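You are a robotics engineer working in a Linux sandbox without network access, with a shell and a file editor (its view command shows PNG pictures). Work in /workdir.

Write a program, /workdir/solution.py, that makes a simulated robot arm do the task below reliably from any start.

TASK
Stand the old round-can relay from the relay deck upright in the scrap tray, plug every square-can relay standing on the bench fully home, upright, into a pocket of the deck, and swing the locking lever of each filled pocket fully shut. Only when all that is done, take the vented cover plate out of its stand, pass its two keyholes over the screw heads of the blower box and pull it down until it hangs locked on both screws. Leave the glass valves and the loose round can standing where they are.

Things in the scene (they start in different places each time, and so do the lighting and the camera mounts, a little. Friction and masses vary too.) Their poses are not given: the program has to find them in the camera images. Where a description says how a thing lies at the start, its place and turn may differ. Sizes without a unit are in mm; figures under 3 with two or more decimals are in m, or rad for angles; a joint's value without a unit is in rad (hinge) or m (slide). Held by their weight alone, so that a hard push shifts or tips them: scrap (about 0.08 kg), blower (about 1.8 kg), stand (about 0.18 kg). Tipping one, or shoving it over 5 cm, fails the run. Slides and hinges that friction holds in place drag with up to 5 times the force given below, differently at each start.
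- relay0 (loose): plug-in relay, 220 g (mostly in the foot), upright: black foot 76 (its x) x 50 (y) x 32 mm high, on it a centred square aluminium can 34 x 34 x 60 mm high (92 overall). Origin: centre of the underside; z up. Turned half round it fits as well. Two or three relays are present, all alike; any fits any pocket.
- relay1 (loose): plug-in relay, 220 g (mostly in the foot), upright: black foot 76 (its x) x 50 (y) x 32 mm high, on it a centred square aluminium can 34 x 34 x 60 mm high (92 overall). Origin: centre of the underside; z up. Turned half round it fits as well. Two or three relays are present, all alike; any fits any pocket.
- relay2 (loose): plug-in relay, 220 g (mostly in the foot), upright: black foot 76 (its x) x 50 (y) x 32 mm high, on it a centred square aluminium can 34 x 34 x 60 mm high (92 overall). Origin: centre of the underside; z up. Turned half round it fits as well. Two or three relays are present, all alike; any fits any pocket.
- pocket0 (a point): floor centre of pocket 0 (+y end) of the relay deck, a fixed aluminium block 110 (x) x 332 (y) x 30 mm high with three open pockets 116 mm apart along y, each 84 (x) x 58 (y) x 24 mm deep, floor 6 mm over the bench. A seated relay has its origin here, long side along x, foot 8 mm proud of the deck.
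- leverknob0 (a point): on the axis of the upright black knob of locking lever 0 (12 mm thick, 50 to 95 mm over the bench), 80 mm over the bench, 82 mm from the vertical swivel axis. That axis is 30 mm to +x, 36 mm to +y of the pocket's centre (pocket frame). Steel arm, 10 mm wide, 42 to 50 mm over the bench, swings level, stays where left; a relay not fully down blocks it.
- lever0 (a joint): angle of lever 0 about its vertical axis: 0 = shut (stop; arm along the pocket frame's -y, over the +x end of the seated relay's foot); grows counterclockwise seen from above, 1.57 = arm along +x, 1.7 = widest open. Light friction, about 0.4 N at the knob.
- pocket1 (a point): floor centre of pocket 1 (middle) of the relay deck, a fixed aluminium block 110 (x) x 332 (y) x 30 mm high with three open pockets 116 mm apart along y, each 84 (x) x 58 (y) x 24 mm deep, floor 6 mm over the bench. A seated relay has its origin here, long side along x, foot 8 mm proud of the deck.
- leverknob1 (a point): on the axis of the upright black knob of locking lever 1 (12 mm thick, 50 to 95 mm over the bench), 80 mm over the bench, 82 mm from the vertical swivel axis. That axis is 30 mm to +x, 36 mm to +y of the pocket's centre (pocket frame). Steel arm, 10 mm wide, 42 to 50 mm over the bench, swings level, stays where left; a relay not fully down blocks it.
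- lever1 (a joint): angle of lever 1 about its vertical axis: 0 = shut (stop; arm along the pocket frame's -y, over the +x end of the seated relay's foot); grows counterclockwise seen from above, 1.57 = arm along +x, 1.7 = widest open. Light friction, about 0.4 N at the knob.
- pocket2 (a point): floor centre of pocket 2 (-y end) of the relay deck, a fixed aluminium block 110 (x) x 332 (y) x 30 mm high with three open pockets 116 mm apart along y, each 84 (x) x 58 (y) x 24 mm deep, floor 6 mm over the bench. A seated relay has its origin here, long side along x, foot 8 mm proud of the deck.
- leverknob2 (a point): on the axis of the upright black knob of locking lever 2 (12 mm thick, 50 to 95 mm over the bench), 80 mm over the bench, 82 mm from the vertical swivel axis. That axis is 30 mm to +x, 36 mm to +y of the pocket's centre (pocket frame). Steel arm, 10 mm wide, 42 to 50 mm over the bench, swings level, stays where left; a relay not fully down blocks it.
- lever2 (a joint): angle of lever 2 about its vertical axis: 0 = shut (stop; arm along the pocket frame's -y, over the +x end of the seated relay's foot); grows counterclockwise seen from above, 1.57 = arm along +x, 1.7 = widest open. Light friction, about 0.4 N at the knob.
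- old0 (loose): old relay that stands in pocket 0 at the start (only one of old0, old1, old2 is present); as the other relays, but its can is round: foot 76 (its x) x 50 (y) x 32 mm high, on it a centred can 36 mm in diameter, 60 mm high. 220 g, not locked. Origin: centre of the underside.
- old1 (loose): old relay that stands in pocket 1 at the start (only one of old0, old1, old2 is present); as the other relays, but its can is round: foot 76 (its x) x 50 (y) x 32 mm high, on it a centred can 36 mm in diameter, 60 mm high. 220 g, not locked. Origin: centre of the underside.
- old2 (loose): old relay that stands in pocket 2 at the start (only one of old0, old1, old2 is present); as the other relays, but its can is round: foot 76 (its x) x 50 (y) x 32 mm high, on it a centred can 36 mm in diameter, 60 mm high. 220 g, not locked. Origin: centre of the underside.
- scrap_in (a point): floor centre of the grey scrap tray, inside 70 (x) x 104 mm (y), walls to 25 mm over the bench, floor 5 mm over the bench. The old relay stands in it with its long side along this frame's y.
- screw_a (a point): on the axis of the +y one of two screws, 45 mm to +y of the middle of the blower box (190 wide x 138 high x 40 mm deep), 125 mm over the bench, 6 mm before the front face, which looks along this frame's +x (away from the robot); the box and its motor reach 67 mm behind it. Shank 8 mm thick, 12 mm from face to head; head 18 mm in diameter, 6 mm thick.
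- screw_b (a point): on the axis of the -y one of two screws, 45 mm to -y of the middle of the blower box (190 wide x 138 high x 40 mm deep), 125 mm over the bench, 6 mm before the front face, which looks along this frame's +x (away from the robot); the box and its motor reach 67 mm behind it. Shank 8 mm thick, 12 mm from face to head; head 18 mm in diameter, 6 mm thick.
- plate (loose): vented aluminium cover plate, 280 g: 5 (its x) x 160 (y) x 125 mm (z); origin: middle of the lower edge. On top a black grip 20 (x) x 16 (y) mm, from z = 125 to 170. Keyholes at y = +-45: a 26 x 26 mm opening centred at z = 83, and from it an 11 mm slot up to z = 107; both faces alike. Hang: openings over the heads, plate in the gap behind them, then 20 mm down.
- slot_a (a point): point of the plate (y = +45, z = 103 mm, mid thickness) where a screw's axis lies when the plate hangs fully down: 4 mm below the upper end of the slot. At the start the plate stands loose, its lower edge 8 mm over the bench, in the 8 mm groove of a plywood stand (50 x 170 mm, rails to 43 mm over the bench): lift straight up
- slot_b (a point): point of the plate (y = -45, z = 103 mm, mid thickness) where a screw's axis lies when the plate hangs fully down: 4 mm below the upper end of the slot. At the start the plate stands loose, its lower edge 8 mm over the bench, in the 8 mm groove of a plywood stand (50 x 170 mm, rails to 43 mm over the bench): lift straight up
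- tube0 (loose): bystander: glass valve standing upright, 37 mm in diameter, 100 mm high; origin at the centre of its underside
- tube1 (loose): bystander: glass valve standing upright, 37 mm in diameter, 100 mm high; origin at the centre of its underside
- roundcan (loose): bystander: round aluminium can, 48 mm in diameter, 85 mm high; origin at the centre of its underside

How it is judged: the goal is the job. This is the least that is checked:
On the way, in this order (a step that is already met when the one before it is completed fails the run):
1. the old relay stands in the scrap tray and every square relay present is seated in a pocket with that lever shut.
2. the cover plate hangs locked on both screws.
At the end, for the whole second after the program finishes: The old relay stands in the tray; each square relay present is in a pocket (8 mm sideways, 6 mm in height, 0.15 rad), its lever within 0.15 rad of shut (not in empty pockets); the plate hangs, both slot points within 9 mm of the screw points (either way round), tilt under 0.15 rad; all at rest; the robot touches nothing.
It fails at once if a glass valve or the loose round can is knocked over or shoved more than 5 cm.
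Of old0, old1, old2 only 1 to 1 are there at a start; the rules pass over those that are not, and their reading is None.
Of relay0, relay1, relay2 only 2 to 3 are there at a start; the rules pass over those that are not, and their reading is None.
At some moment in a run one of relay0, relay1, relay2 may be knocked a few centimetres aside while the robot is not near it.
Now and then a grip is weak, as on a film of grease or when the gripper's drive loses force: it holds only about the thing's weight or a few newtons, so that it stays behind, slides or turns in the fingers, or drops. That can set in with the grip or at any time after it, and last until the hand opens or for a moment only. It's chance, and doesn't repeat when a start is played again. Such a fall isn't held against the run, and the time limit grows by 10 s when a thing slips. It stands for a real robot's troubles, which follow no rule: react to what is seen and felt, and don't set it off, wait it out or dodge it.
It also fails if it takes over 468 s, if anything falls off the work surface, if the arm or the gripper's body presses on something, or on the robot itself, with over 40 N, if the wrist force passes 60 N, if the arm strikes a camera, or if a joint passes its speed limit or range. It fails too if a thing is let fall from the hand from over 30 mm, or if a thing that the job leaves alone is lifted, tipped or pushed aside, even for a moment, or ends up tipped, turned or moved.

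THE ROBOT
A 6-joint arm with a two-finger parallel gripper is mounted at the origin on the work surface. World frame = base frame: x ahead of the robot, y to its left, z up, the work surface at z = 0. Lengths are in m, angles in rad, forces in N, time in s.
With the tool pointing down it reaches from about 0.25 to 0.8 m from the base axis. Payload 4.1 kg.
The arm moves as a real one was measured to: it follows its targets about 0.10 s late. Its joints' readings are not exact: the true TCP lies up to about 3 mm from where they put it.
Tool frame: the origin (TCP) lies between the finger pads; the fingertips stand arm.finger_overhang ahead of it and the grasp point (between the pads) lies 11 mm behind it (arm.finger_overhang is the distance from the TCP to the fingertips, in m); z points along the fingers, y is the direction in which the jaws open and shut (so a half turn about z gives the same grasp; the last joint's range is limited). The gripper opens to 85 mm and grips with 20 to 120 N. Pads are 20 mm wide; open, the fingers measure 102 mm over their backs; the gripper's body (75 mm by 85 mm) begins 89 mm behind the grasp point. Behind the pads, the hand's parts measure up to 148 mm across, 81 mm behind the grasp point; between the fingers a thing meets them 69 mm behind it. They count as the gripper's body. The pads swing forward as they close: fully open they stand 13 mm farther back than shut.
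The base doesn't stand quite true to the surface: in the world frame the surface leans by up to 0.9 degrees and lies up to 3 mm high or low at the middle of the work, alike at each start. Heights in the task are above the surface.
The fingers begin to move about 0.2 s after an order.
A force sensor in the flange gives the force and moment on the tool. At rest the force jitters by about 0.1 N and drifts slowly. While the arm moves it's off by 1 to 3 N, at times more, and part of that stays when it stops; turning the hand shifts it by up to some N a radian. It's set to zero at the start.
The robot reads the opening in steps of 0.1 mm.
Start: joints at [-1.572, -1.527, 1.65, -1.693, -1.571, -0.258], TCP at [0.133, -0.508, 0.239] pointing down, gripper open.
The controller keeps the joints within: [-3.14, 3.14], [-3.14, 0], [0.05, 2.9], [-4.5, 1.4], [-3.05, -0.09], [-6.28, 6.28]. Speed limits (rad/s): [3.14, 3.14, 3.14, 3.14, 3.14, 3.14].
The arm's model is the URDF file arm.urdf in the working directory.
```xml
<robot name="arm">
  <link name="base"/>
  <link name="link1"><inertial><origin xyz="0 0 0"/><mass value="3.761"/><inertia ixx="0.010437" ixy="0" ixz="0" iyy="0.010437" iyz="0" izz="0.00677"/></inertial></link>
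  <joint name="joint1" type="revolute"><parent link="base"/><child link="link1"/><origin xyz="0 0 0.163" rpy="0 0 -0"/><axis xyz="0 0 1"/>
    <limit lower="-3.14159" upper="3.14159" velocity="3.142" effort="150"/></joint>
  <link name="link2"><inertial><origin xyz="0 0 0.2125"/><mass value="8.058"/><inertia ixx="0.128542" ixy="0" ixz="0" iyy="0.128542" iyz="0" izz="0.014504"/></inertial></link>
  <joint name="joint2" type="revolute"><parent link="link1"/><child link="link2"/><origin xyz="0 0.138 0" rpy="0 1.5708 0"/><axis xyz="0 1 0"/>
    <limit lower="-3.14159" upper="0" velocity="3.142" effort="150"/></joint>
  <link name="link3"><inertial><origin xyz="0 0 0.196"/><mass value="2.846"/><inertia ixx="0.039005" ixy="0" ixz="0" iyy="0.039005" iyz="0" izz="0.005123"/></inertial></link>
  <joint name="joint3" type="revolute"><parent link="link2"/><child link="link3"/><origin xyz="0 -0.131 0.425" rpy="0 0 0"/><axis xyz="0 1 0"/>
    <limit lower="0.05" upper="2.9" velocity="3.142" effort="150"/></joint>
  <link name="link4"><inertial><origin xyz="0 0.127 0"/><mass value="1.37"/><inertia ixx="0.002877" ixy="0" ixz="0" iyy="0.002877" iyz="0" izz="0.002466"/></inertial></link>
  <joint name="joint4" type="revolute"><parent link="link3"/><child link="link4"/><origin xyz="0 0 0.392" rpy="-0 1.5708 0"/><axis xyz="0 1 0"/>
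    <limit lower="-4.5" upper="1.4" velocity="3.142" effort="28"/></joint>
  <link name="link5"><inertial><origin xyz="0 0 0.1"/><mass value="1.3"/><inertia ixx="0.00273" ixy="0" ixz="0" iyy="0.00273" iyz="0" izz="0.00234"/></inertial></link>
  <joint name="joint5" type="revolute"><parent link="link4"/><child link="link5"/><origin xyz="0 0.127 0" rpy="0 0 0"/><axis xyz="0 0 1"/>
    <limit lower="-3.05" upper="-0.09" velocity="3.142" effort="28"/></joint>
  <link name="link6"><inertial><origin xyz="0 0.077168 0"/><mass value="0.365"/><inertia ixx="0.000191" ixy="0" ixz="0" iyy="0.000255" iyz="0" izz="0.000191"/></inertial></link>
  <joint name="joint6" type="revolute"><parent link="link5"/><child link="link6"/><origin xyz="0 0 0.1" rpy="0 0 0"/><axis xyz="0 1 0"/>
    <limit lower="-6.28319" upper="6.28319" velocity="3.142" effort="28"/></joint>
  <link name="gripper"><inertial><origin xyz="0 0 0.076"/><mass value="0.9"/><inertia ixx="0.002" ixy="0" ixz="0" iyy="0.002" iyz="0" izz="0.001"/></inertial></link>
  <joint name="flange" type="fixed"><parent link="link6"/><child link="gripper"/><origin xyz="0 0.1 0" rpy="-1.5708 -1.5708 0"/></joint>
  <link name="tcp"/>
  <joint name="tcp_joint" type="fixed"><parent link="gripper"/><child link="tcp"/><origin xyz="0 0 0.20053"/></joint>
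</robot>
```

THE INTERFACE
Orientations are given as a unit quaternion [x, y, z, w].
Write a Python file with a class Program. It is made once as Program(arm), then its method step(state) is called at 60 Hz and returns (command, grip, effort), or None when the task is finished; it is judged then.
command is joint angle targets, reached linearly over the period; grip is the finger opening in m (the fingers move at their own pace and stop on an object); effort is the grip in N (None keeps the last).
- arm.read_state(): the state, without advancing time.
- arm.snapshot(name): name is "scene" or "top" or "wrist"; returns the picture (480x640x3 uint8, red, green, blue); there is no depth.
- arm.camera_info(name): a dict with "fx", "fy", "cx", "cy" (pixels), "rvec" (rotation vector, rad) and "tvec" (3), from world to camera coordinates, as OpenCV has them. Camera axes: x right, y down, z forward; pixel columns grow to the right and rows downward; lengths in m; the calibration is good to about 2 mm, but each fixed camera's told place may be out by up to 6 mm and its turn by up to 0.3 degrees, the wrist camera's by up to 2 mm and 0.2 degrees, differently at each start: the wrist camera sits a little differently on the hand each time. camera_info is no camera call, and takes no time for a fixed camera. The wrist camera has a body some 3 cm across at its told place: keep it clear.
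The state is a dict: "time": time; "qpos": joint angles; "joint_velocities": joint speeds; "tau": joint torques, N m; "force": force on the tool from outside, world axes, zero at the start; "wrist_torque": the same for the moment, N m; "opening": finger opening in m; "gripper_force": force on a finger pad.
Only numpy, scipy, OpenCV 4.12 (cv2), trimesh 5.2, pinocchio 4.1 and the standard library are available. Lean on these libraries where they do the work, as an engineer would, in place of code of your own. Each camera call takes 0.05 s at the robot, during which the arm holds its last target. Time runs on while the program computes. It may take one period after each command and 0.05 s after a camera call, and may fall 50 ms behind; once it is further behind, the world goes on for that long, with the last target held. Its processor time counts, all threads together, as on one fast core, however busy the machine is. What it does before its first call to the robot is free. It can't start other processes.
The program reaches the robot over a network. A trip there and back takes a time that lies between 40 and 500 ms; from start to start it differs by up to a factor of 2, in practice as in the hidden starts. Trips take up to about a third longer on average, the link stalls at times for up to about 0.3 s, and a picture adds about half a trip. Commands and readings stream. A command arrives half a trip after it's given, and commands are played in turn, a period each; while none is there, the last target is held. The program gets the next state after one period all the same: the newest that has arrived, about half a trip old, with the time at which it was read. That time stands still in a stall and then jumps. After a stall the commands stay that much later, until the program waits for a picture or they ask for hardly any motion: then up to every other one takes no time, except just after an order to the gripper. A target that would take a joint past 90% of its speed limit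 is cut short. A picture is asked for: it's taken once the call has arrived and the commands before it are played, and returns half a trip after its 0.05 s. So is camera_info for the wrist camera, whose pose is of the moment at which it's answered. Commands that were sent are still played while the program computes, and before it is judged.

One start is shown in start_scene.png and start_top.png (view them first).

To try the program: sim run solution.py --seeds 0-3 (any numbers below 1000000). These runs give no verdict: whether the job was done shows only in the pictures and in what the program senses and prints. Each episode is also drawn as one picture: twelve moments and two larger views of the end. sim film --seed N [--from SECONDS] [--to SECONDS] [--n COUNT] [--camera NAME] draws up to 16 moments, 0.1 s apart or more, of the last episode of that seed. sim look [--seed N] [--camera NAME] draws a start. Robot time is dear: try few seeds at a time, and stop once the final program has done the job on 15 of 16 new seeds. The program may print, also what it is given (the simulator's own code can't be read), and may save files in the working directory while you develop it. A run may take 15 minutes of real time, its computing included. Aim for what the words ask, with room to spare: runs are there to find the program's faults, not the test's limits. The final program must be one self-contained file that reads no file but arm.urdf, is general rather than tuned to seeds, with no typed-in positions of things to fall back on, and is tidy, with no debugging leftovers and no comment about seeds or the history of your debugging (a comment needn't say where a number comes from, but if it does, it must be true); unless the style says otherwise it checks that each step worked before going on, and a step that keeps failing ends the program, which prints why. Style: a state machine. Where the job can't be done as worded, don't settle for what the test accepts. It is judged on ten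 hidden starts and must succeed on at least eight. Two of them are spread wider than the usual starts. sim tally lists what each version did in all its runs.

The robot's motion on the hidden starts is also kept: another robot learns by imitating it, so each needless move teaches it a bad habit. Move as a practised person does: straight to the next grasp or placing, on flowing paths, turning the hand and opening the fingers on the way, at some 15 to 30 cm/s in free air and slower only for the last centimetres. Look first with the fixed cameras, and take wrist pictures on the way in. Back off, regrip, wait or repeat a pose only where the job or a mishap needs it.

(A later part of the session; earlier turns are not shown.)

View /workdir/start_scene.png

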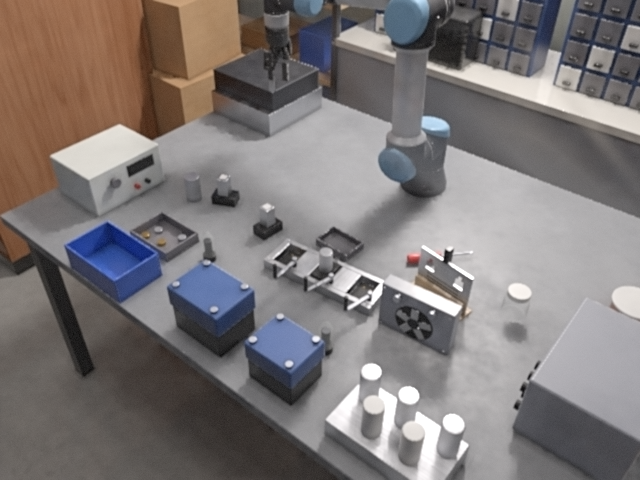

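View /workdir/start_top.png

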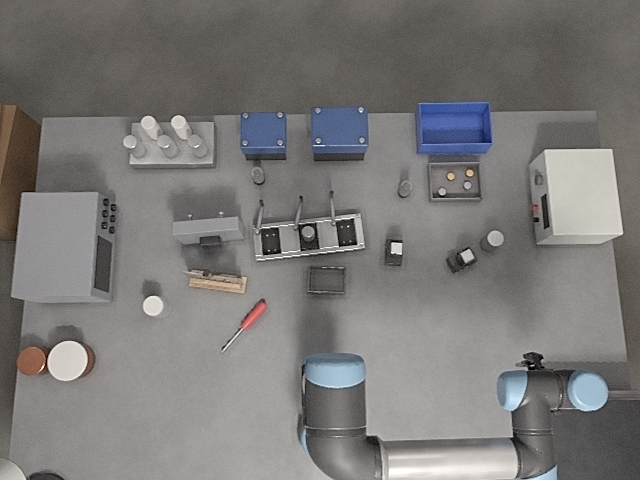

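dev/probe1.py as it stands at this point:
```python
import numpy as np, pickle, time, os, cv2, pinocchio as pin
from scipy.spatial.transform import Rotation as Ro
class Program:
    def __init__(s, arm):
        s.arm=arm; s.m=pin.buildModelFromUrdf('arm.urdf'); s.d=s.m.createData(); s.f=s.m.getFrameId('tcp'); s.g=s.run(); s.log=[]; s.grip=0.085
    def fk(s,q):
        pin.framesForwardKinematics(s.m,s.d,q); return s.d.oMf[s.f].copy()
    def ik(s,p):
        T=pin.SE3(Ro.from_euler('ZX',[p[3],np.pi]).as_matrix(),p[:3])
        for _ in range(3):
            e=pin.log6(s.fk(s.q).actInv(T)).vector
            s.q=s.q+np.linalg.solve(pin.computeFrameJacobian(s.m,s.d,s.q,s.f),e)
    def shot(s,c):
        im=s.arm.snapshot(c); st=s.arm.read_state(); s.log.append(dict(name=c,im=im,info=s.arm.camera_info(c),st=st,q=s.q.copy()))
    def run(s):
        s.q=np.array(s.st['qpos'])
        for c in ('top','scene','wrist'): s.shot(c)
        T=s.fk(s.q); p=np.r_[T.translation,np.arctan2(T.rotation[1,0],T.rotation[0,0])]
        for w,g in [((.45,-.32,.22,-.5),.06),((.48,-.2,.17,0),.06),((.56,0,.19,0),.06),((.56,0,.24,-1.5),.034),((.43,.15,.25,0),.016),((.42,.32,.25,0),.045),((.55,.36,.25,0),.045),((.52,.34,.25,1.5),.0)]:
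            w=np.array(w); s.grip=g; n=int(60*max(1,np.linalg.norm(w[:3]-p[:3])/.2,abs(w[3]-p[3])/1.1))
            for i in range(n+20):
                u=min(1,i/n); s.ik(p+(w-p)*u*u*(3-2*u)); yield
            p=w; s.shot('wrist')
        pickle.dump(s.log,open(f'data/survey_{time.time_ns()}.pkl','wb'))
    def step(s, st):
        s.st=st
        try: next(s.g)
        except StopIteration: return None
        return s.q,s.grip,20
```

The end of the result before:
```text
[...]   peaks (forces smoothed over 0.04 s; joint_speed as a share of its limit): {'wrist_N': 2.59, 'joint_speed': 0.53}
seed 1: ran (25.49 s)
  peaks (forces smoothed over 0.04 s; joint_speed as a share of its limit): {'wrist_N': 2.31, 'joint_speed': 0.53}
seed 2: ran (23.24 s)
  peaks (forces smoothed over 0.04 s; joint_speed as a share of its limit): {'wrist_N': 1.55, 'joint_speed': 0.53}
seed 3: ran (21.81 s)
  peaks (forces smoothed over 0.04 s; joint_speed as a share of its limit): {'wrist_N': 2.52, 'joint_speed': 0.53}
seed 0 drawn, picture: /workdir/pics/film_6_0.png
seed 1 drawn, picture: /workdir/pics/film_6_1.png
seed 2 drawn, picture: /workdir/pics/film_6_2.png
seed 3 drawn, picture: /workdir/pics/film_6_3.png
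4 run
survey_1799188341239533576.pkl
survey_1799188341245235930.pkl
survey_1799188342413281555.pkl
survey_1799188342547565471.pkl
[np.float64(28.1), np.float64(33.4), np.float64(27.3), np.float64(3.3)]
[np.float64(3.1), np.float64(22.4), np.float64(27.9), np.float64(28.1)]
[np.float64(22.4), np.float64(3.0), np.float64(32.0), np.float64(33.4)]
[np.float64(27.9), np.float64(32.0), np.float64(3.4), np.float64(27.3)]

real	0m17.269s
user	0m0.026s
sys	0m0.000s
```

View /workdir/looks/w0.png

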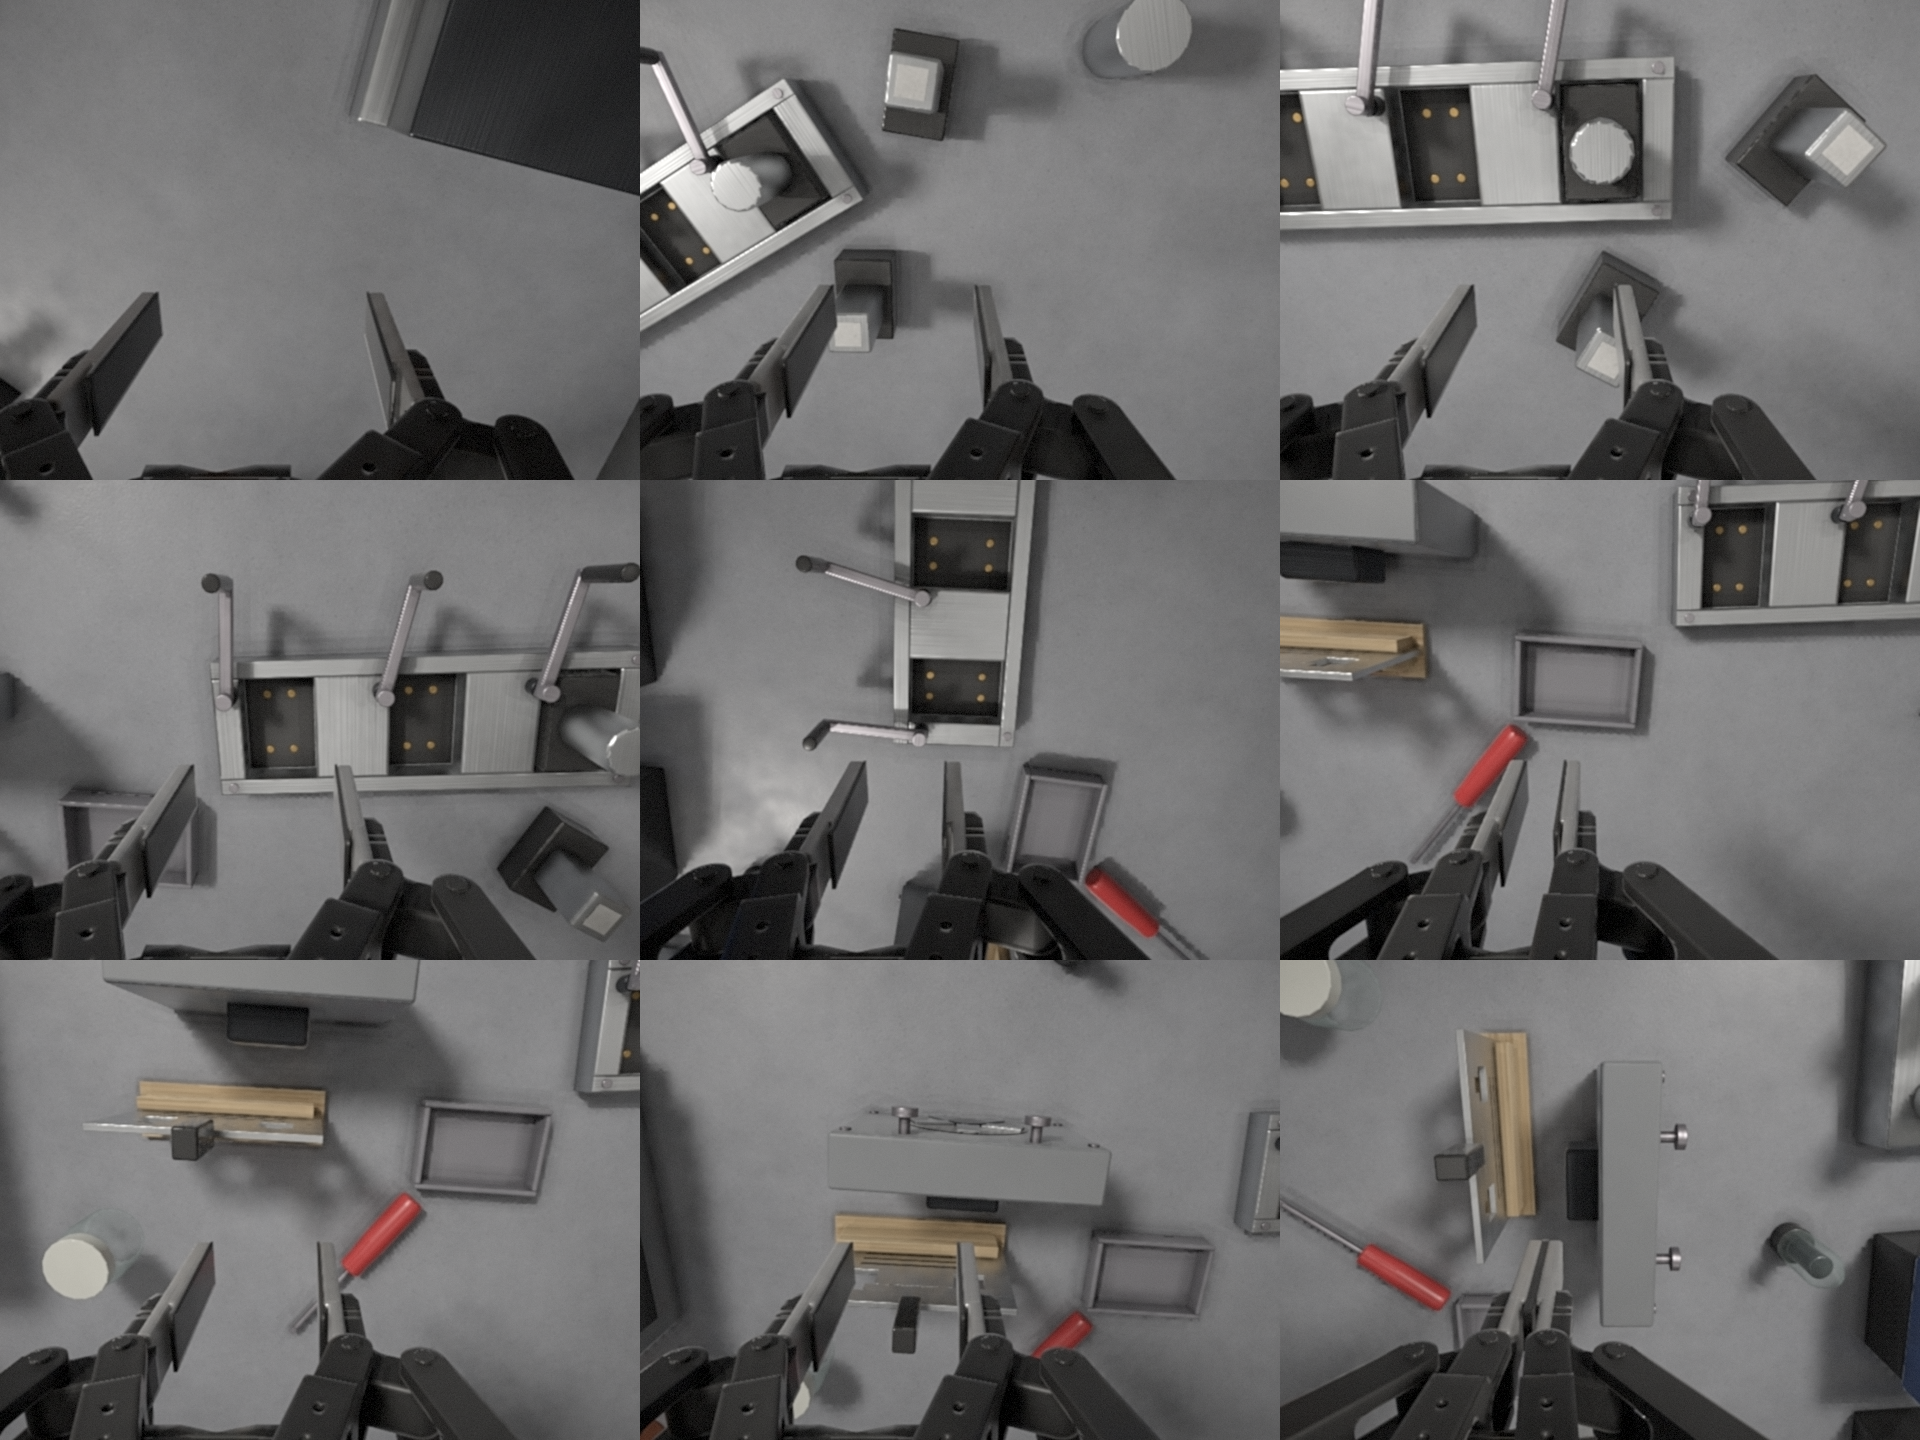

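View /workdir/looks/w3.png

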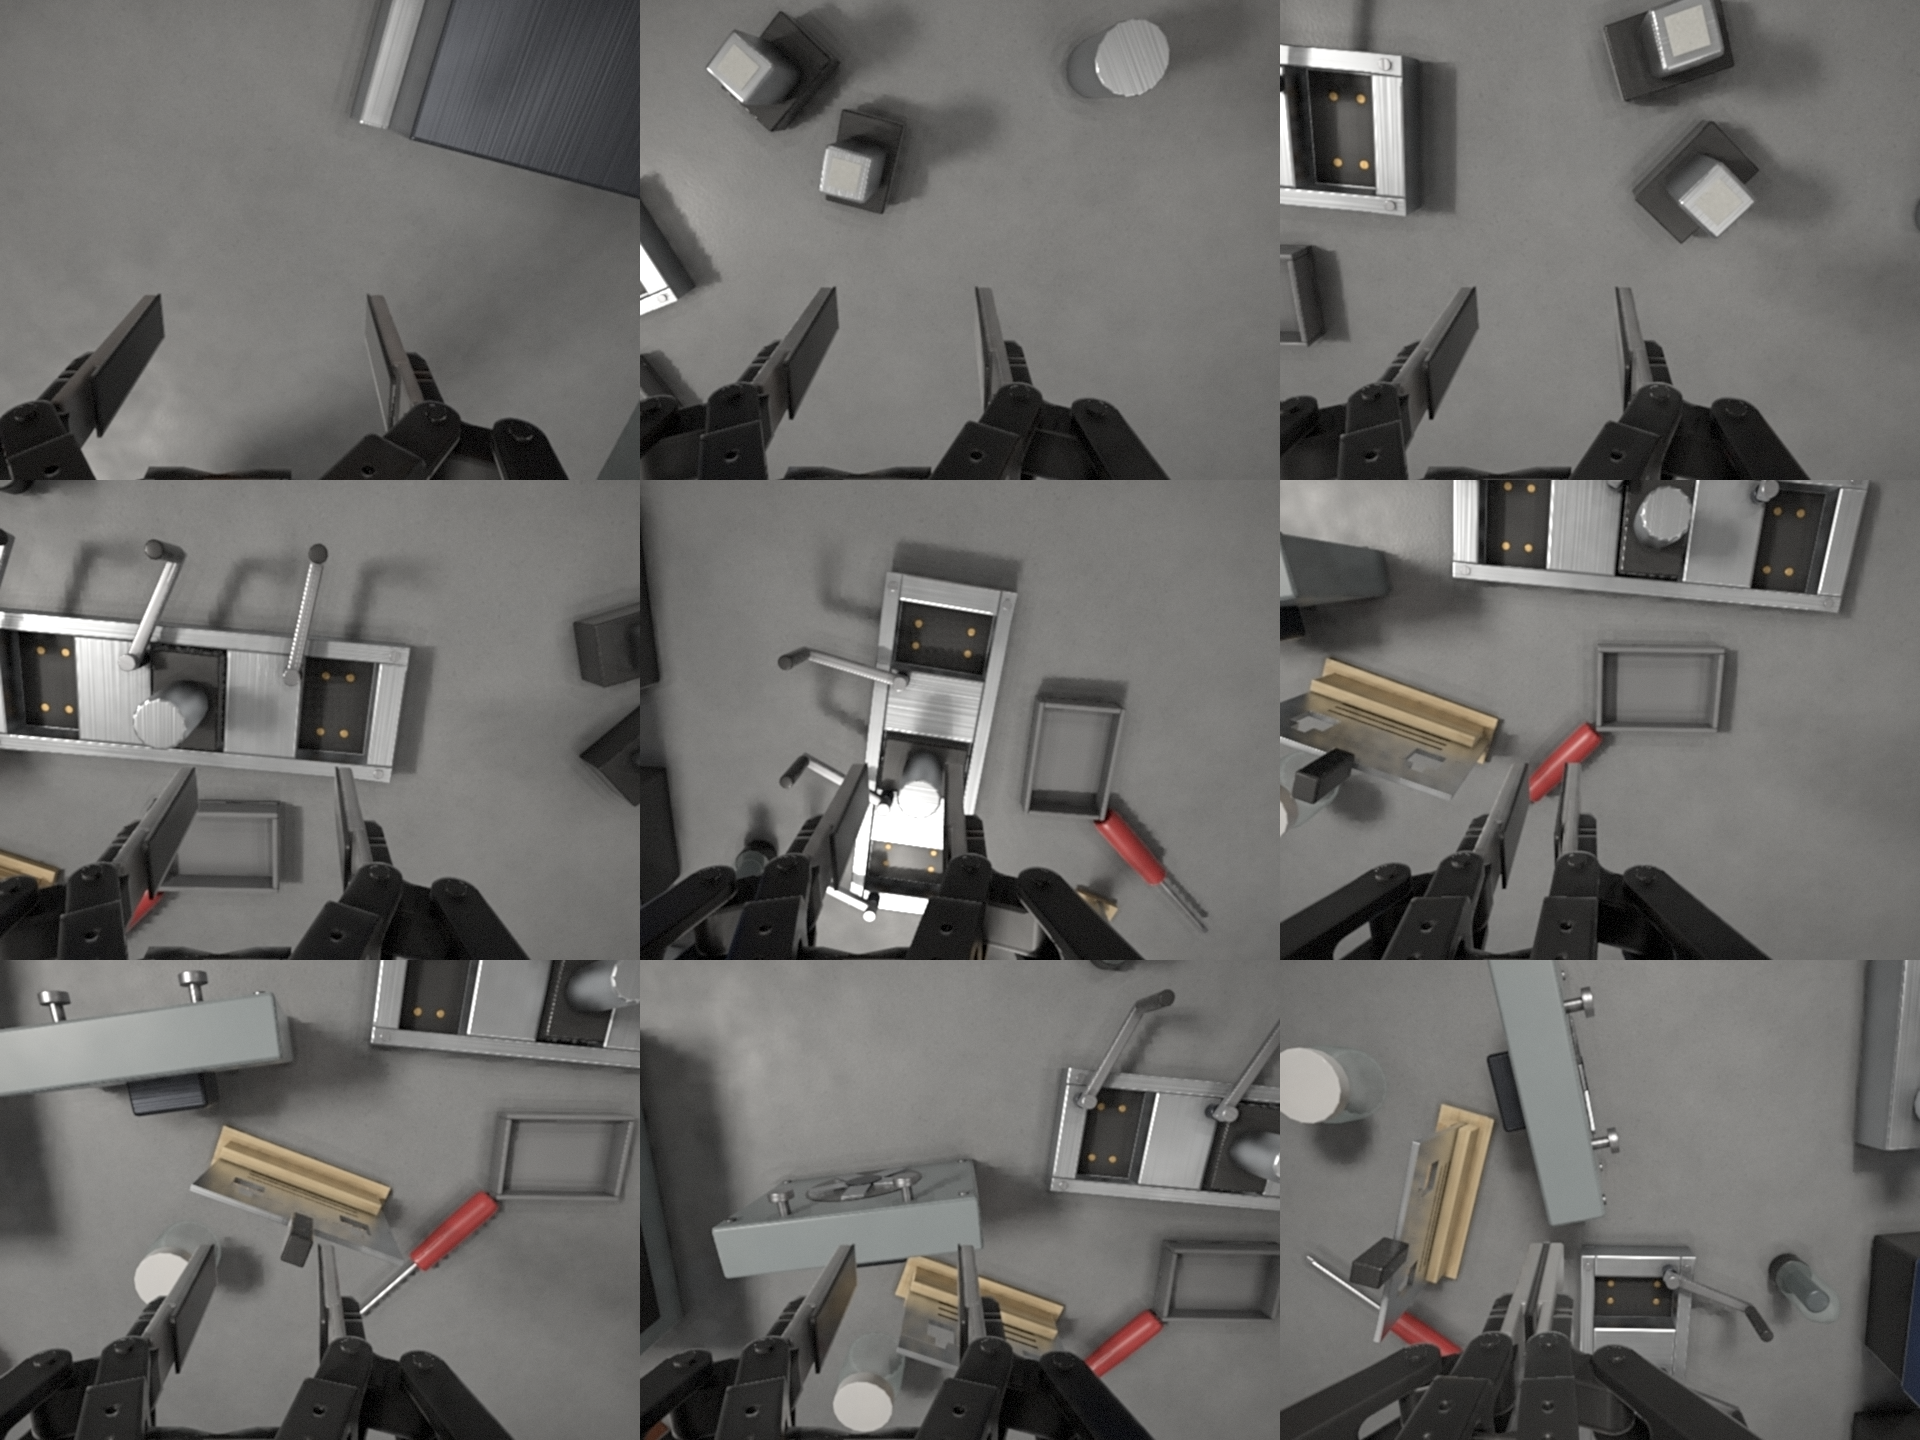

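```bash
cd /workdir; cd data; i=0; for s in 3 0 1 2; do f=$(ls survey_1* | head -1); mv $f sv$s.pkl; done; cd ..
cat > dev/ba.py <<'E'
import pickle,cv2,numpy as np
from scipy.optimize import least_squares
from scipy.spatial.transform import Rotation as Ro
np.set_printoptions(precision=2,suppress=True,linewidth=150)
for s in range(4):
    L=pickle.load(open(f'data/sv{s}.pkl','rb'))[3:]
    obs=[];pts=[]
    for k,l in enumerate(L):
        im=l['im'].astype(float); i=l['info']; R=cv2.Rodrigues(i['rvec'])[0]; t=i['tvec']; C=-R.T@t
        w=(im[...,0]+im[...,1])/2-im[...,2]
        n,lab,st,ce=cv2.connectedComponentsWithStats((w>35).astype(np.uint8))
        for j in range(1,n):
            if 20<st[j,4]<110 and abs(st[j,2]-st[j,3])<3 and st[j,4]>.65*st[j,2]*st[j,3]:
                d=R.T@[(ce[j,0]-i['cx'])/i['fx'],(ce[j,1]-i['cy'])/i['fy'],1]; P=C+d*(0.007-C[2])/d[2]
                m=[a for a,p in enumerate(pts) if np.linalg.norm(p-P)<.01]
                if not m: pts.append(P); m=[len(pts)-1]
                obs.append((R,t,m[0],ce[j]))
    cnt=np.bincount([o[2] for o in obs]); obs=[o for o in obs if cnt[o[2]]>=3]; pts=np.array(pts)
    def res(x,kk):
        P=x[7:].reshape(-1,3); r=[]; dR=Ro.from_rotvec(x[3:6]).as_matrix()
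        for R,t,m,uv in obs:
            c=dR@(R@P[m]+t)+x[:3]; n=c[:2]/c[2]; n=n*(1+kk*x[6]*n@n)
            r.append(n*i['fx']+[i['cx'],i['cy']]-uv)
        return np.r_[np.ravel(r),x[:3]/.002*.3,x[3:6]/.003*.3,x[6]*.1,(P-pts).ravel()]
    for kk in (0,1):
        o=least_squares(res,np.r_[np.zeros(7),pts.ravel()],args=(kk,),loss='soft_l1',f_scale=.5)
        print(s,kk,len(obs),'rms',np.sqrt(np.mean(o.fun[:2*len(obs)]**2)).round(2),o.x[:3]*1e3,np.degrees(o.x[3:6]),o.x[6].round(4))
    print((o.x[7:].reshape(-1,3)[cnt>=3]*1e3).T)
E
python3 dev/ba.py
```

```text
0 0 24 rms 0.29 [-1.61  2.4   0.57] [ 0.09  0.16 -0.79] -0.0
0 1 24 rms 0.18 [-0.37  2.91  0.65] [ 0.22 -0.01 -0.81] -0.0168
[[ 585.    587.37  537.04  539.36  566.86  564.51]
 [-149.52 -129.53 -143.85 -123.81  107.64   87.55]
 [   5.22    4.7     4.91    4.55    2.58    3.21]]
1 0 15 rms 0.29 [-3.43  5.55  0.88] [ 0.55  0.24 -0.75] 0.0
1 1 15 rms 0.29 [-3.42  5.58  0.89] [ 0.55  0.25 -0.75] -0.0008
[[594.11 591.91 546.23 581.61]
 [-31.96 -11.83 -37.1   84.38]
 [  1.5    0.98   2.09   0.57]]
2 0 25 rms 0.29 [-2.32  4.72  0.84] [ 0.38  0.38 -0.57] 0.0
2 1 25 rms 0.3 [-2.47  4.    0.78] [ 0.24  0.39 -0.6 ] 0.0116
[[572.62 526.43 524.73 595.73 549.75 547.77]
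 [-52.37 -27.71 -47.56 179.93 204.71 184.92]
 [  0.61   0.47   0.99  -1.74  -1.91  -1.68]]
3 0 23 rms 0.18 [-3.    2.34  0.57] [ 0.24  0.36 -0.76] -0.0
3 1 23 rms 0.18 [-3.01  2.31  0.57] [ 0.23  0.36 -0.76] 0.0004
[[ 561.13  512.99  512.57  559.06  510.65  510.83]
 [-121.17 -122.03 -101.82   -4.54   14.77   -5.37]
 [   4.07    4.28    3.96    3.02    3.26    3.05]]
```

```bash
cd /workdir; python3 - <<'E'
s=open('dev/probe1.py').read()
a=s.index("        for w,g in ["); b=s.index("\n",a)
s=s[:a]+"""        W=[]
        for cx,cy,z,yaw,pit in [(.6,-.15,.26,0,0),(.5,0,.26,0,0),(.6,.2,.26,0,0),(.58,.05,.14,0,0),(.58,.05,.36,0,0),(.55,.1,.22,1.5,0),(.5,.05,.22,2.8,0),(.55,0,.22,-1.5,0),(.72,.05,.2,0,.4),(.42,.05,.2,0,-.4),(.55,.25,.2,1.5,.4),(.55,-.1,.2,1.5,-.4)]:
            R=Ro.from_euler('ZYX',[yaw,pit,np.pi]).as_matrix(); o=R@[.083,.019,-.18]
            W.append(((cx-o[0],cy-o[1],z,yaw,pit),.085))
        for w,g in W:"""+s[b:]
s=s.replace("Ro.from_euler('ZX',[p[3],np.pi])","Ro.from_euler('ZYX',[p[3],p[4],np.pi])").replace("T.rotation[0,0])]","T.rotation[0,0]),0]").replace("survey_","cal_")
open('dev/probe2.py','w').write(s)
E
sim run dev/probe2.py --seeds 0; sim run dev/probe2.py --seeds 6
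cat > dev/ba2.py <<'E'
import pickle,cv2,glob,numpy as np,pinocchio as pin
from scipy.optimize import least_squares
from scipy.spatial.transform import Rotation as Ro
np.set_printoptions(precision=2,suppress=True,linewidth=170)
m=pin.buildModelFromUrdf('arm.urdf'); da=m.createData()
def fk(q): pin.framesForwardKinematics(m,da,q); return da.oMf[m.getFrameId('tcp')].homogeneous.copy()
for f in sorted(glob.glob('data/cal_*')):
    L=pickle.load(open(f,'rb'))[3:]
    obs=[];pts=[]
    for k,l in enumerate(L):
        im=l['im'].astype(float); i=l['info']; R=cv2.Rodrigues(i['rvec'])[0]; t=i['tvec']; C=-R.T@t
        E=np.eye(4);E[:3,:3]=R;E[:3,3]=t; X=E@fk(l['st']['qpos'])
        if k<4: print(X[:3,3]*1e3,(l['st']['qpos']-l['q'])*1e3)
        w=(im[...,0]+im[...,1])/2-im[...,2]
        n,lab,st,ce=cv2.connectedComponentsWithStats((w>22).astype(np.uint8))
        for j in range(1,n):
            if 12<st[j,4]<190 and abs(st[j,2]-st[j,3])<4 and st[j,4]>.62*st[j,2]*st[j,3]:
                d=R.T@[(ce[j,0]-i['cx'])/i['fx'],(ce[j,1]-i['cy'])/i['fy'],1]; P=C+d*(0.003-C[2])/d[2]
                mm=[a for a,p in enumerate(pts) if np.linalg.norm(p-P)<.012]
                if not mm: pts.append(P); mm=[len(pts)-1]
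                obs.append((k,mm[0],ce[j]))
    cnt=np.bincount([o[1] for o in obs]); obs=[o for o in obs if cnt[o[1]]>=4]; pts=np.array(pts)
    K=np.array([o[0] for o in obs]);M=np.array([o[1] for o in obs]);U=np.array([o[2] for o in obs])
    def res(x,a,b):
        P=x[16:].reshape(-1,3); dR=Ro.from_rotvec(x[3:6]).as_matrix()
        E=np.array([X@np.linalg.inv(fk(l['st']['qpos']+b*x[10:16])) for l in L])[K]
        c=(np.einsum('nij,nj->ni',E[:,:3,:3],P[M])+E[:,:3,3])@dR.T+x[:3]; n=c[:,:2]/c[:,2:]; n=n*(1+a*x[7]+a*x[6]*(n*n).sum(1,keepdims=True))
        r=n*i['fx']+[i['cx'],i['cy']]+a*x[8:10]-U
        return np.r_[np.ravel(r),x[:3]/.002*.1,x[3:6]/.003*.1,x[6:8]*.1,x[8:10]*.03,x[10:16]/.003*.1,(P-pts).ravel()]
    for kk in ((0,0),(1,0),(0,1),(1,1)):
        o=least_squares(res,np.r_[np.zeros(16),pts.ravel()],args=kk,loss='soft_l1',f_scale=.3,x_scale='jac')
        print(kk,len(obs),'med',np.median(abs(o.fun[:2*len(obs)])).round(3),o.x[:3]*1e3,np.degrees(o.x[3:6]),o.x[6:8]*100,o.x[8:10],np.degrees(o.x[10:16]))
        if kk[0]==kk[1]: print((o.x[16:].reshape(-1,3)[cnt>=4]*1e3).T)
E
python3 dev/ba2.py
```

```text
seed 0: ran (34.68 s)
  peaks (forces smoothed over 0.04 s; joint_speed as a share of its limit): {'wrist_N': 4.61, 'joint_speed': 0.55}
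seed 0 drawn, picture: /workdir/pics/film_7_0.png
1 run
seed 6: ran (37.68 s)
  peaks (forces smoothed over 0.04 s; joint_speed as a share of its limit): {'wrist_N': 3.39, 'joint_speed': 0.55}
seed 6 drawn, picture: /workdir/pics/film_8_6.png
1 run
[-19.09  30.11 196.06] [ 0.    0.    0.    0.01  0.01 -0.  ]
[-19.09  30.11 196.06] [-0. -0.  0. -0.  0.  0.]
[-19.09  30.11 196.07] [-0.    0.02  0.01  0.01  0.   -0.  ]
[-19.09  30.11 196.06] [ 0.    0.   -0.    0.    0.    0.01]
(0, 0) 82 med 0.217 [-2.09  2.43  1.63] [ 0.16  0.25 -0.84] [0. 0.] [-0. -0.] [ 0. -0.  0.  0. -0.  0.]
[[ 614.85  612.41  587.15  584.98  566.95  564.54  539.52  537.16]
 [ 102.05   82.07 -129.95 -149.73  107.73   87.71 -124.31 -144.06]
 [   1.53    1.8     5.55    5.88    1.59    1.83    5.33    5.7 ]]
(1, 0) 82 med 0.218 [-1.95  2.4   1.89] [ 0.08  0.3  -0.83] [-0.01  0.1 ] [-0.59 -0.64] [-0.  0.  0. -0. -0.  0.]
(0, 1) 82 med 0.08 [0.07 1.   0.82] [-0.05 -0.09 -0.37] [0. 0.] [-0.  0.] [-0.   -0.12  0.08  0.27  0.16  0.31]
(1, 1) 82 med 0.077 [0.16 1.18 0.13] [-0.13 -0.05 -0.36] [ 0.   -0.16] [-0.48 -0.87] [-0.   -0.22  0.1   0.28  0.16  0.31]
[[ 611.54  609.24  585.13  582.96  563.86  561.58  537.55  535.26]
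 [ 104.08   84.21 -126.92 -146.7   109.54   89.63 -121.41 -141.23]
 [   4.07    4.29    6.46    6.82    4.21    4.3     6.62    6.78]]
[-19.09  30.1  196.05] [ 0.    0.   -0.01 -0.    0.01 -0.  ]
[-19.09  30.11 196.06] [-0.   -0.    0.02 -0.   -0.01 -0.01]
[-19.09  30.1  196.05] [-0.    0.   -0.   -0.01 -0.01 -0.  ]
[-19.09  30.11 196.05] [-0.01 -0.01 -0.    0.    0.   -0.  ]
(0, 0) 87 med 0.228 [-2.03  2.16  0.22] [ 0.19  0.3  -0.78] [ 0. -0.] [-0.  0.] [-0.  0.  0. -0. -0. -0.]
[[ 578.14  577.44  570.64  570.19  529.86  529.25  522.63  522.02]
 [ 140.32  120.21  -93.13 -113.26  141.81  121.74  -91.67 -111.73]
 [   0.21    0.61    5.15    4.38    0.85    1.14    4.44    4.62]]
(1, 0) 87 med 0.214 [-1.85  2.42 -2.02] [ 0.37  0.21 -0.77] [-0.69 -0.46] [0.51 1.1 ] [-0.  0. -0.  0. -0.  0.]
(0, 1) 87 med 0.069 [-0.11  0.7  -0.58] [-0.01 -0.   -0.32] [0. 0.] [ 0. -0.] [-0.   -0.1   0.16  0.26  0.15  0.3 ]
(1, 1) 87 med 0.064 [-0.07  0.71 -1.48] [ 0.02  0.01 -0.32] [-0.09 -0.23] [-0.15  0.31] [-0.   -0.15  0.15  0.27  0.15  0.31]
[[ 574.18  573.61  567.66  567.22  526.28  525.75  519.91  519.32]
 [ 141.8   121.83  -90.09 -110.16  143.12  123.17  -88.81 -108.78]
 [   2.52    2.64    5.37    4.87    2.94    3.14    5.43    5.45]]
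```

```bash
cd /workdir; cat > dev/ba3.py <<'E'
import pickle,cv2,glob,numpy as np,pinocchio as pin
from scipy.optimize import least_squares
from scipy.spatial.transform import Rotation as Ro
np.set_printoptions(precision=2,suppress=True,linewidth=170)
m=pin.buildModelFromUrdf('arm.urdf'); da=m.createData()
def fk(q): pin.framesForwardKinematics(m,da,q); return da.oMf[m.getFrameId('tcp')].homogeneous.copy()
c=sorted(glob.glob('data/cal_*')); D=[]
for fs in ([c[0],'data/sv0.pkl'],[c[1]],['data/sv1.pkl'],['data/sv2.pkl'],['data/sv3.pkl']):
    L=sum([pickle.load(open(f,'rb'))[3:] for f in fs],[])
    obs=[];pts=[]
    for k,l in enumerate(L):
        im=l['im'].astype(float); i=l['info']; R=cv2.Rodrigues(i['rvec'])[0]; t=i['tvec']; C=-R.T@t
        E=np.eye(4);E[:3,:3]=R;E[:3,3]=t; X=E@fk(l['st']['qpos'])
        w=(im[...,0]+im[...,1])/2-im[...,2]
        n,lab,st,ce=cv2.connectedComponentsWithStats((w>22).astype(np.uint8))
        for j in range(1,n):
            if 12<st[j,4]<190 and abs(st[j,2]-st[j,3])<4 and st[j,4]>.62*st[j,2]*st[j,3]:
                d=R.T@[(ce[j,0]-i['cx'])/i['fx'],(ce[j,1]-i['cy'])/i['fy'],1]; P=C+d*(0.003-C[2])/d[2]
                mm=[a for a,p in enumerate(pts) if np.linalg.norm(p-P)<.012]
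                if not mm: pts.append(P); mm=[len(pts)-1]
                obs.append((k,mm[0],ce[j]))
    cnt=np.bincount([o[1] for o in obs]); obs=[o for o in obs if cnt[o[1]]>=3]; pts=np.array(pts)[cnt>=3]; idx=np.cumsum(cnt>=3)-1
    D.append((L,np.array([o[0] for o in obs]),idx[[o[1] for o in obs]],np.array([o[2] for o in obs]),pts))
def res(x,show=False):
    r=[x[:6]/.01*.1]; o=9
    for L,K,M,U,pts in D:
        cam=x[o:o+6]; P=x[o+6:o+6+2*len(pts)].reshape(-1,2); o+=6+2*len(pts)
        P=np.c_[P,x[6]+(P-[.5,0])@x[7:9]]
        E=np.array([X@np.linalg.inv(fk(l['st']['qpos']+x[:6])) for l in L])[K]
        c=(np.einsum('nij,nj->ni',E[:,:3,:3],P[M])+E[:,:3,3])@Ro.from_rotvec(cam[3:]).as_matrix().T+cam[:3]
        e=(c[:,:2]/c[:,2:]*i['fx']+[i['cx'],i['cy']]-U).ravel(); r+=[e,cam[:3]/.001*.1,cam[3:]/.002*.1]
        if show: print(len(K),np.median(abs(e)).round(3),cam[:3]*1e3,np.degrees(cam[3:]))
    return np.concatenate(r)
x0=np.concatenate([np.zeros(9)]+[np.r_[np.zeros(6),d[4][:,:2].ravel()] for d in D])
o=least_squares(res,x0,loss='soft_l1',f_scale=.2,x_scale='jac'); res(o.x,1)
print(o.x[:9]*1e3, np.sqrt(np.diag(np.linalg.inv(o.jac.T@o.jac)))[:9]*.15*1e3)
print(np.linalg.inv(X).round(5).tolist())
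E
python3 dev/ba3.py
python3 -c "
import pickle,cv2,numpy as np
def g(s,k,x,y): return cv2.resize(pickle.load(open(f'data/sv{s}.pkl','rb'))[k]['im'][y:y+213,x:x+320,::-1],None,fx=3,fy=3,interpolation=cv2.INTER_CUBIC)
cv2.imwrite('looks/z.png',np.vstack([np.hstack([g(3,8,50,20),g(3,10,130,90)]),np.hstack([g(2,4,250,40),g(2,9,50,170)])]))"
```

View /workdir/looks/z.png

```text
119 0.069 [0.46 1.27 0.52] [-0.03 -0.16 -0.09]
87 0.076 [ 0.29  0.63 -0.44] [-0.03 -0.08 -0.05]
34 0.045 [-2.11  0.91  0.87] [-0.03 -0.01 -0.06]
38 0.05 [-0.22  1.61  1.49] [0.01 0.03 0.11]
37 0.049 [-0.2   0.32 -0.05] [-0.03 -0.11 -0.01]
[ -0.    -1.18   2.09   4.71   2.61  10.4    3.98  -5.64 -10.57] [15.    0.72  0.38  0.36  0.11  1.42  0.32  1.09  0.28]
[[-5e-05, -0.96087, -0.27701, 0.08324], [1.0, -0.00014, 0.00029, 0.01903], [-0.00032, -0.27701, 0.96087, -0.18005], [0.0, 0.0, 0.0, 1.0]]
```

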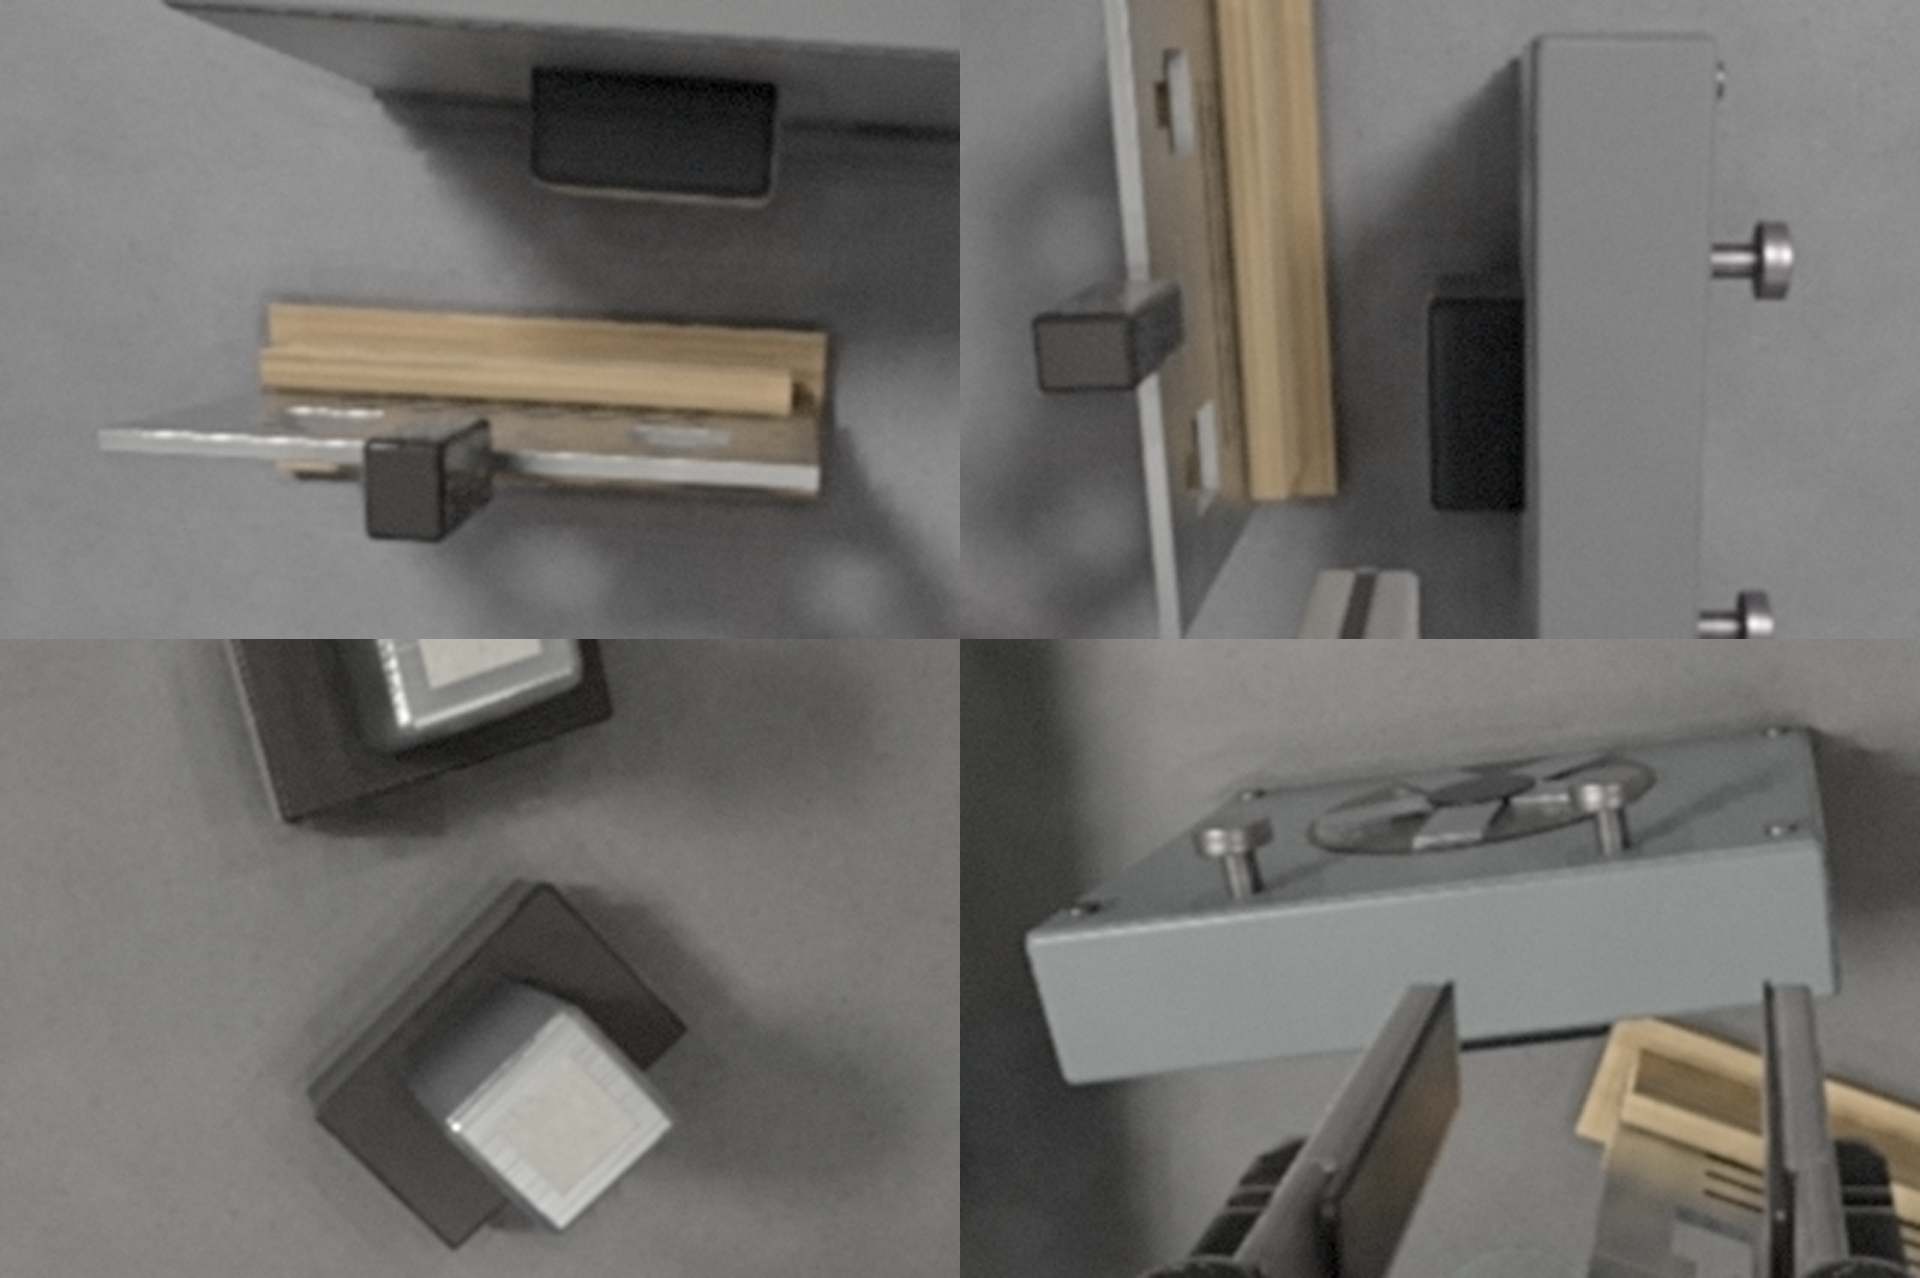

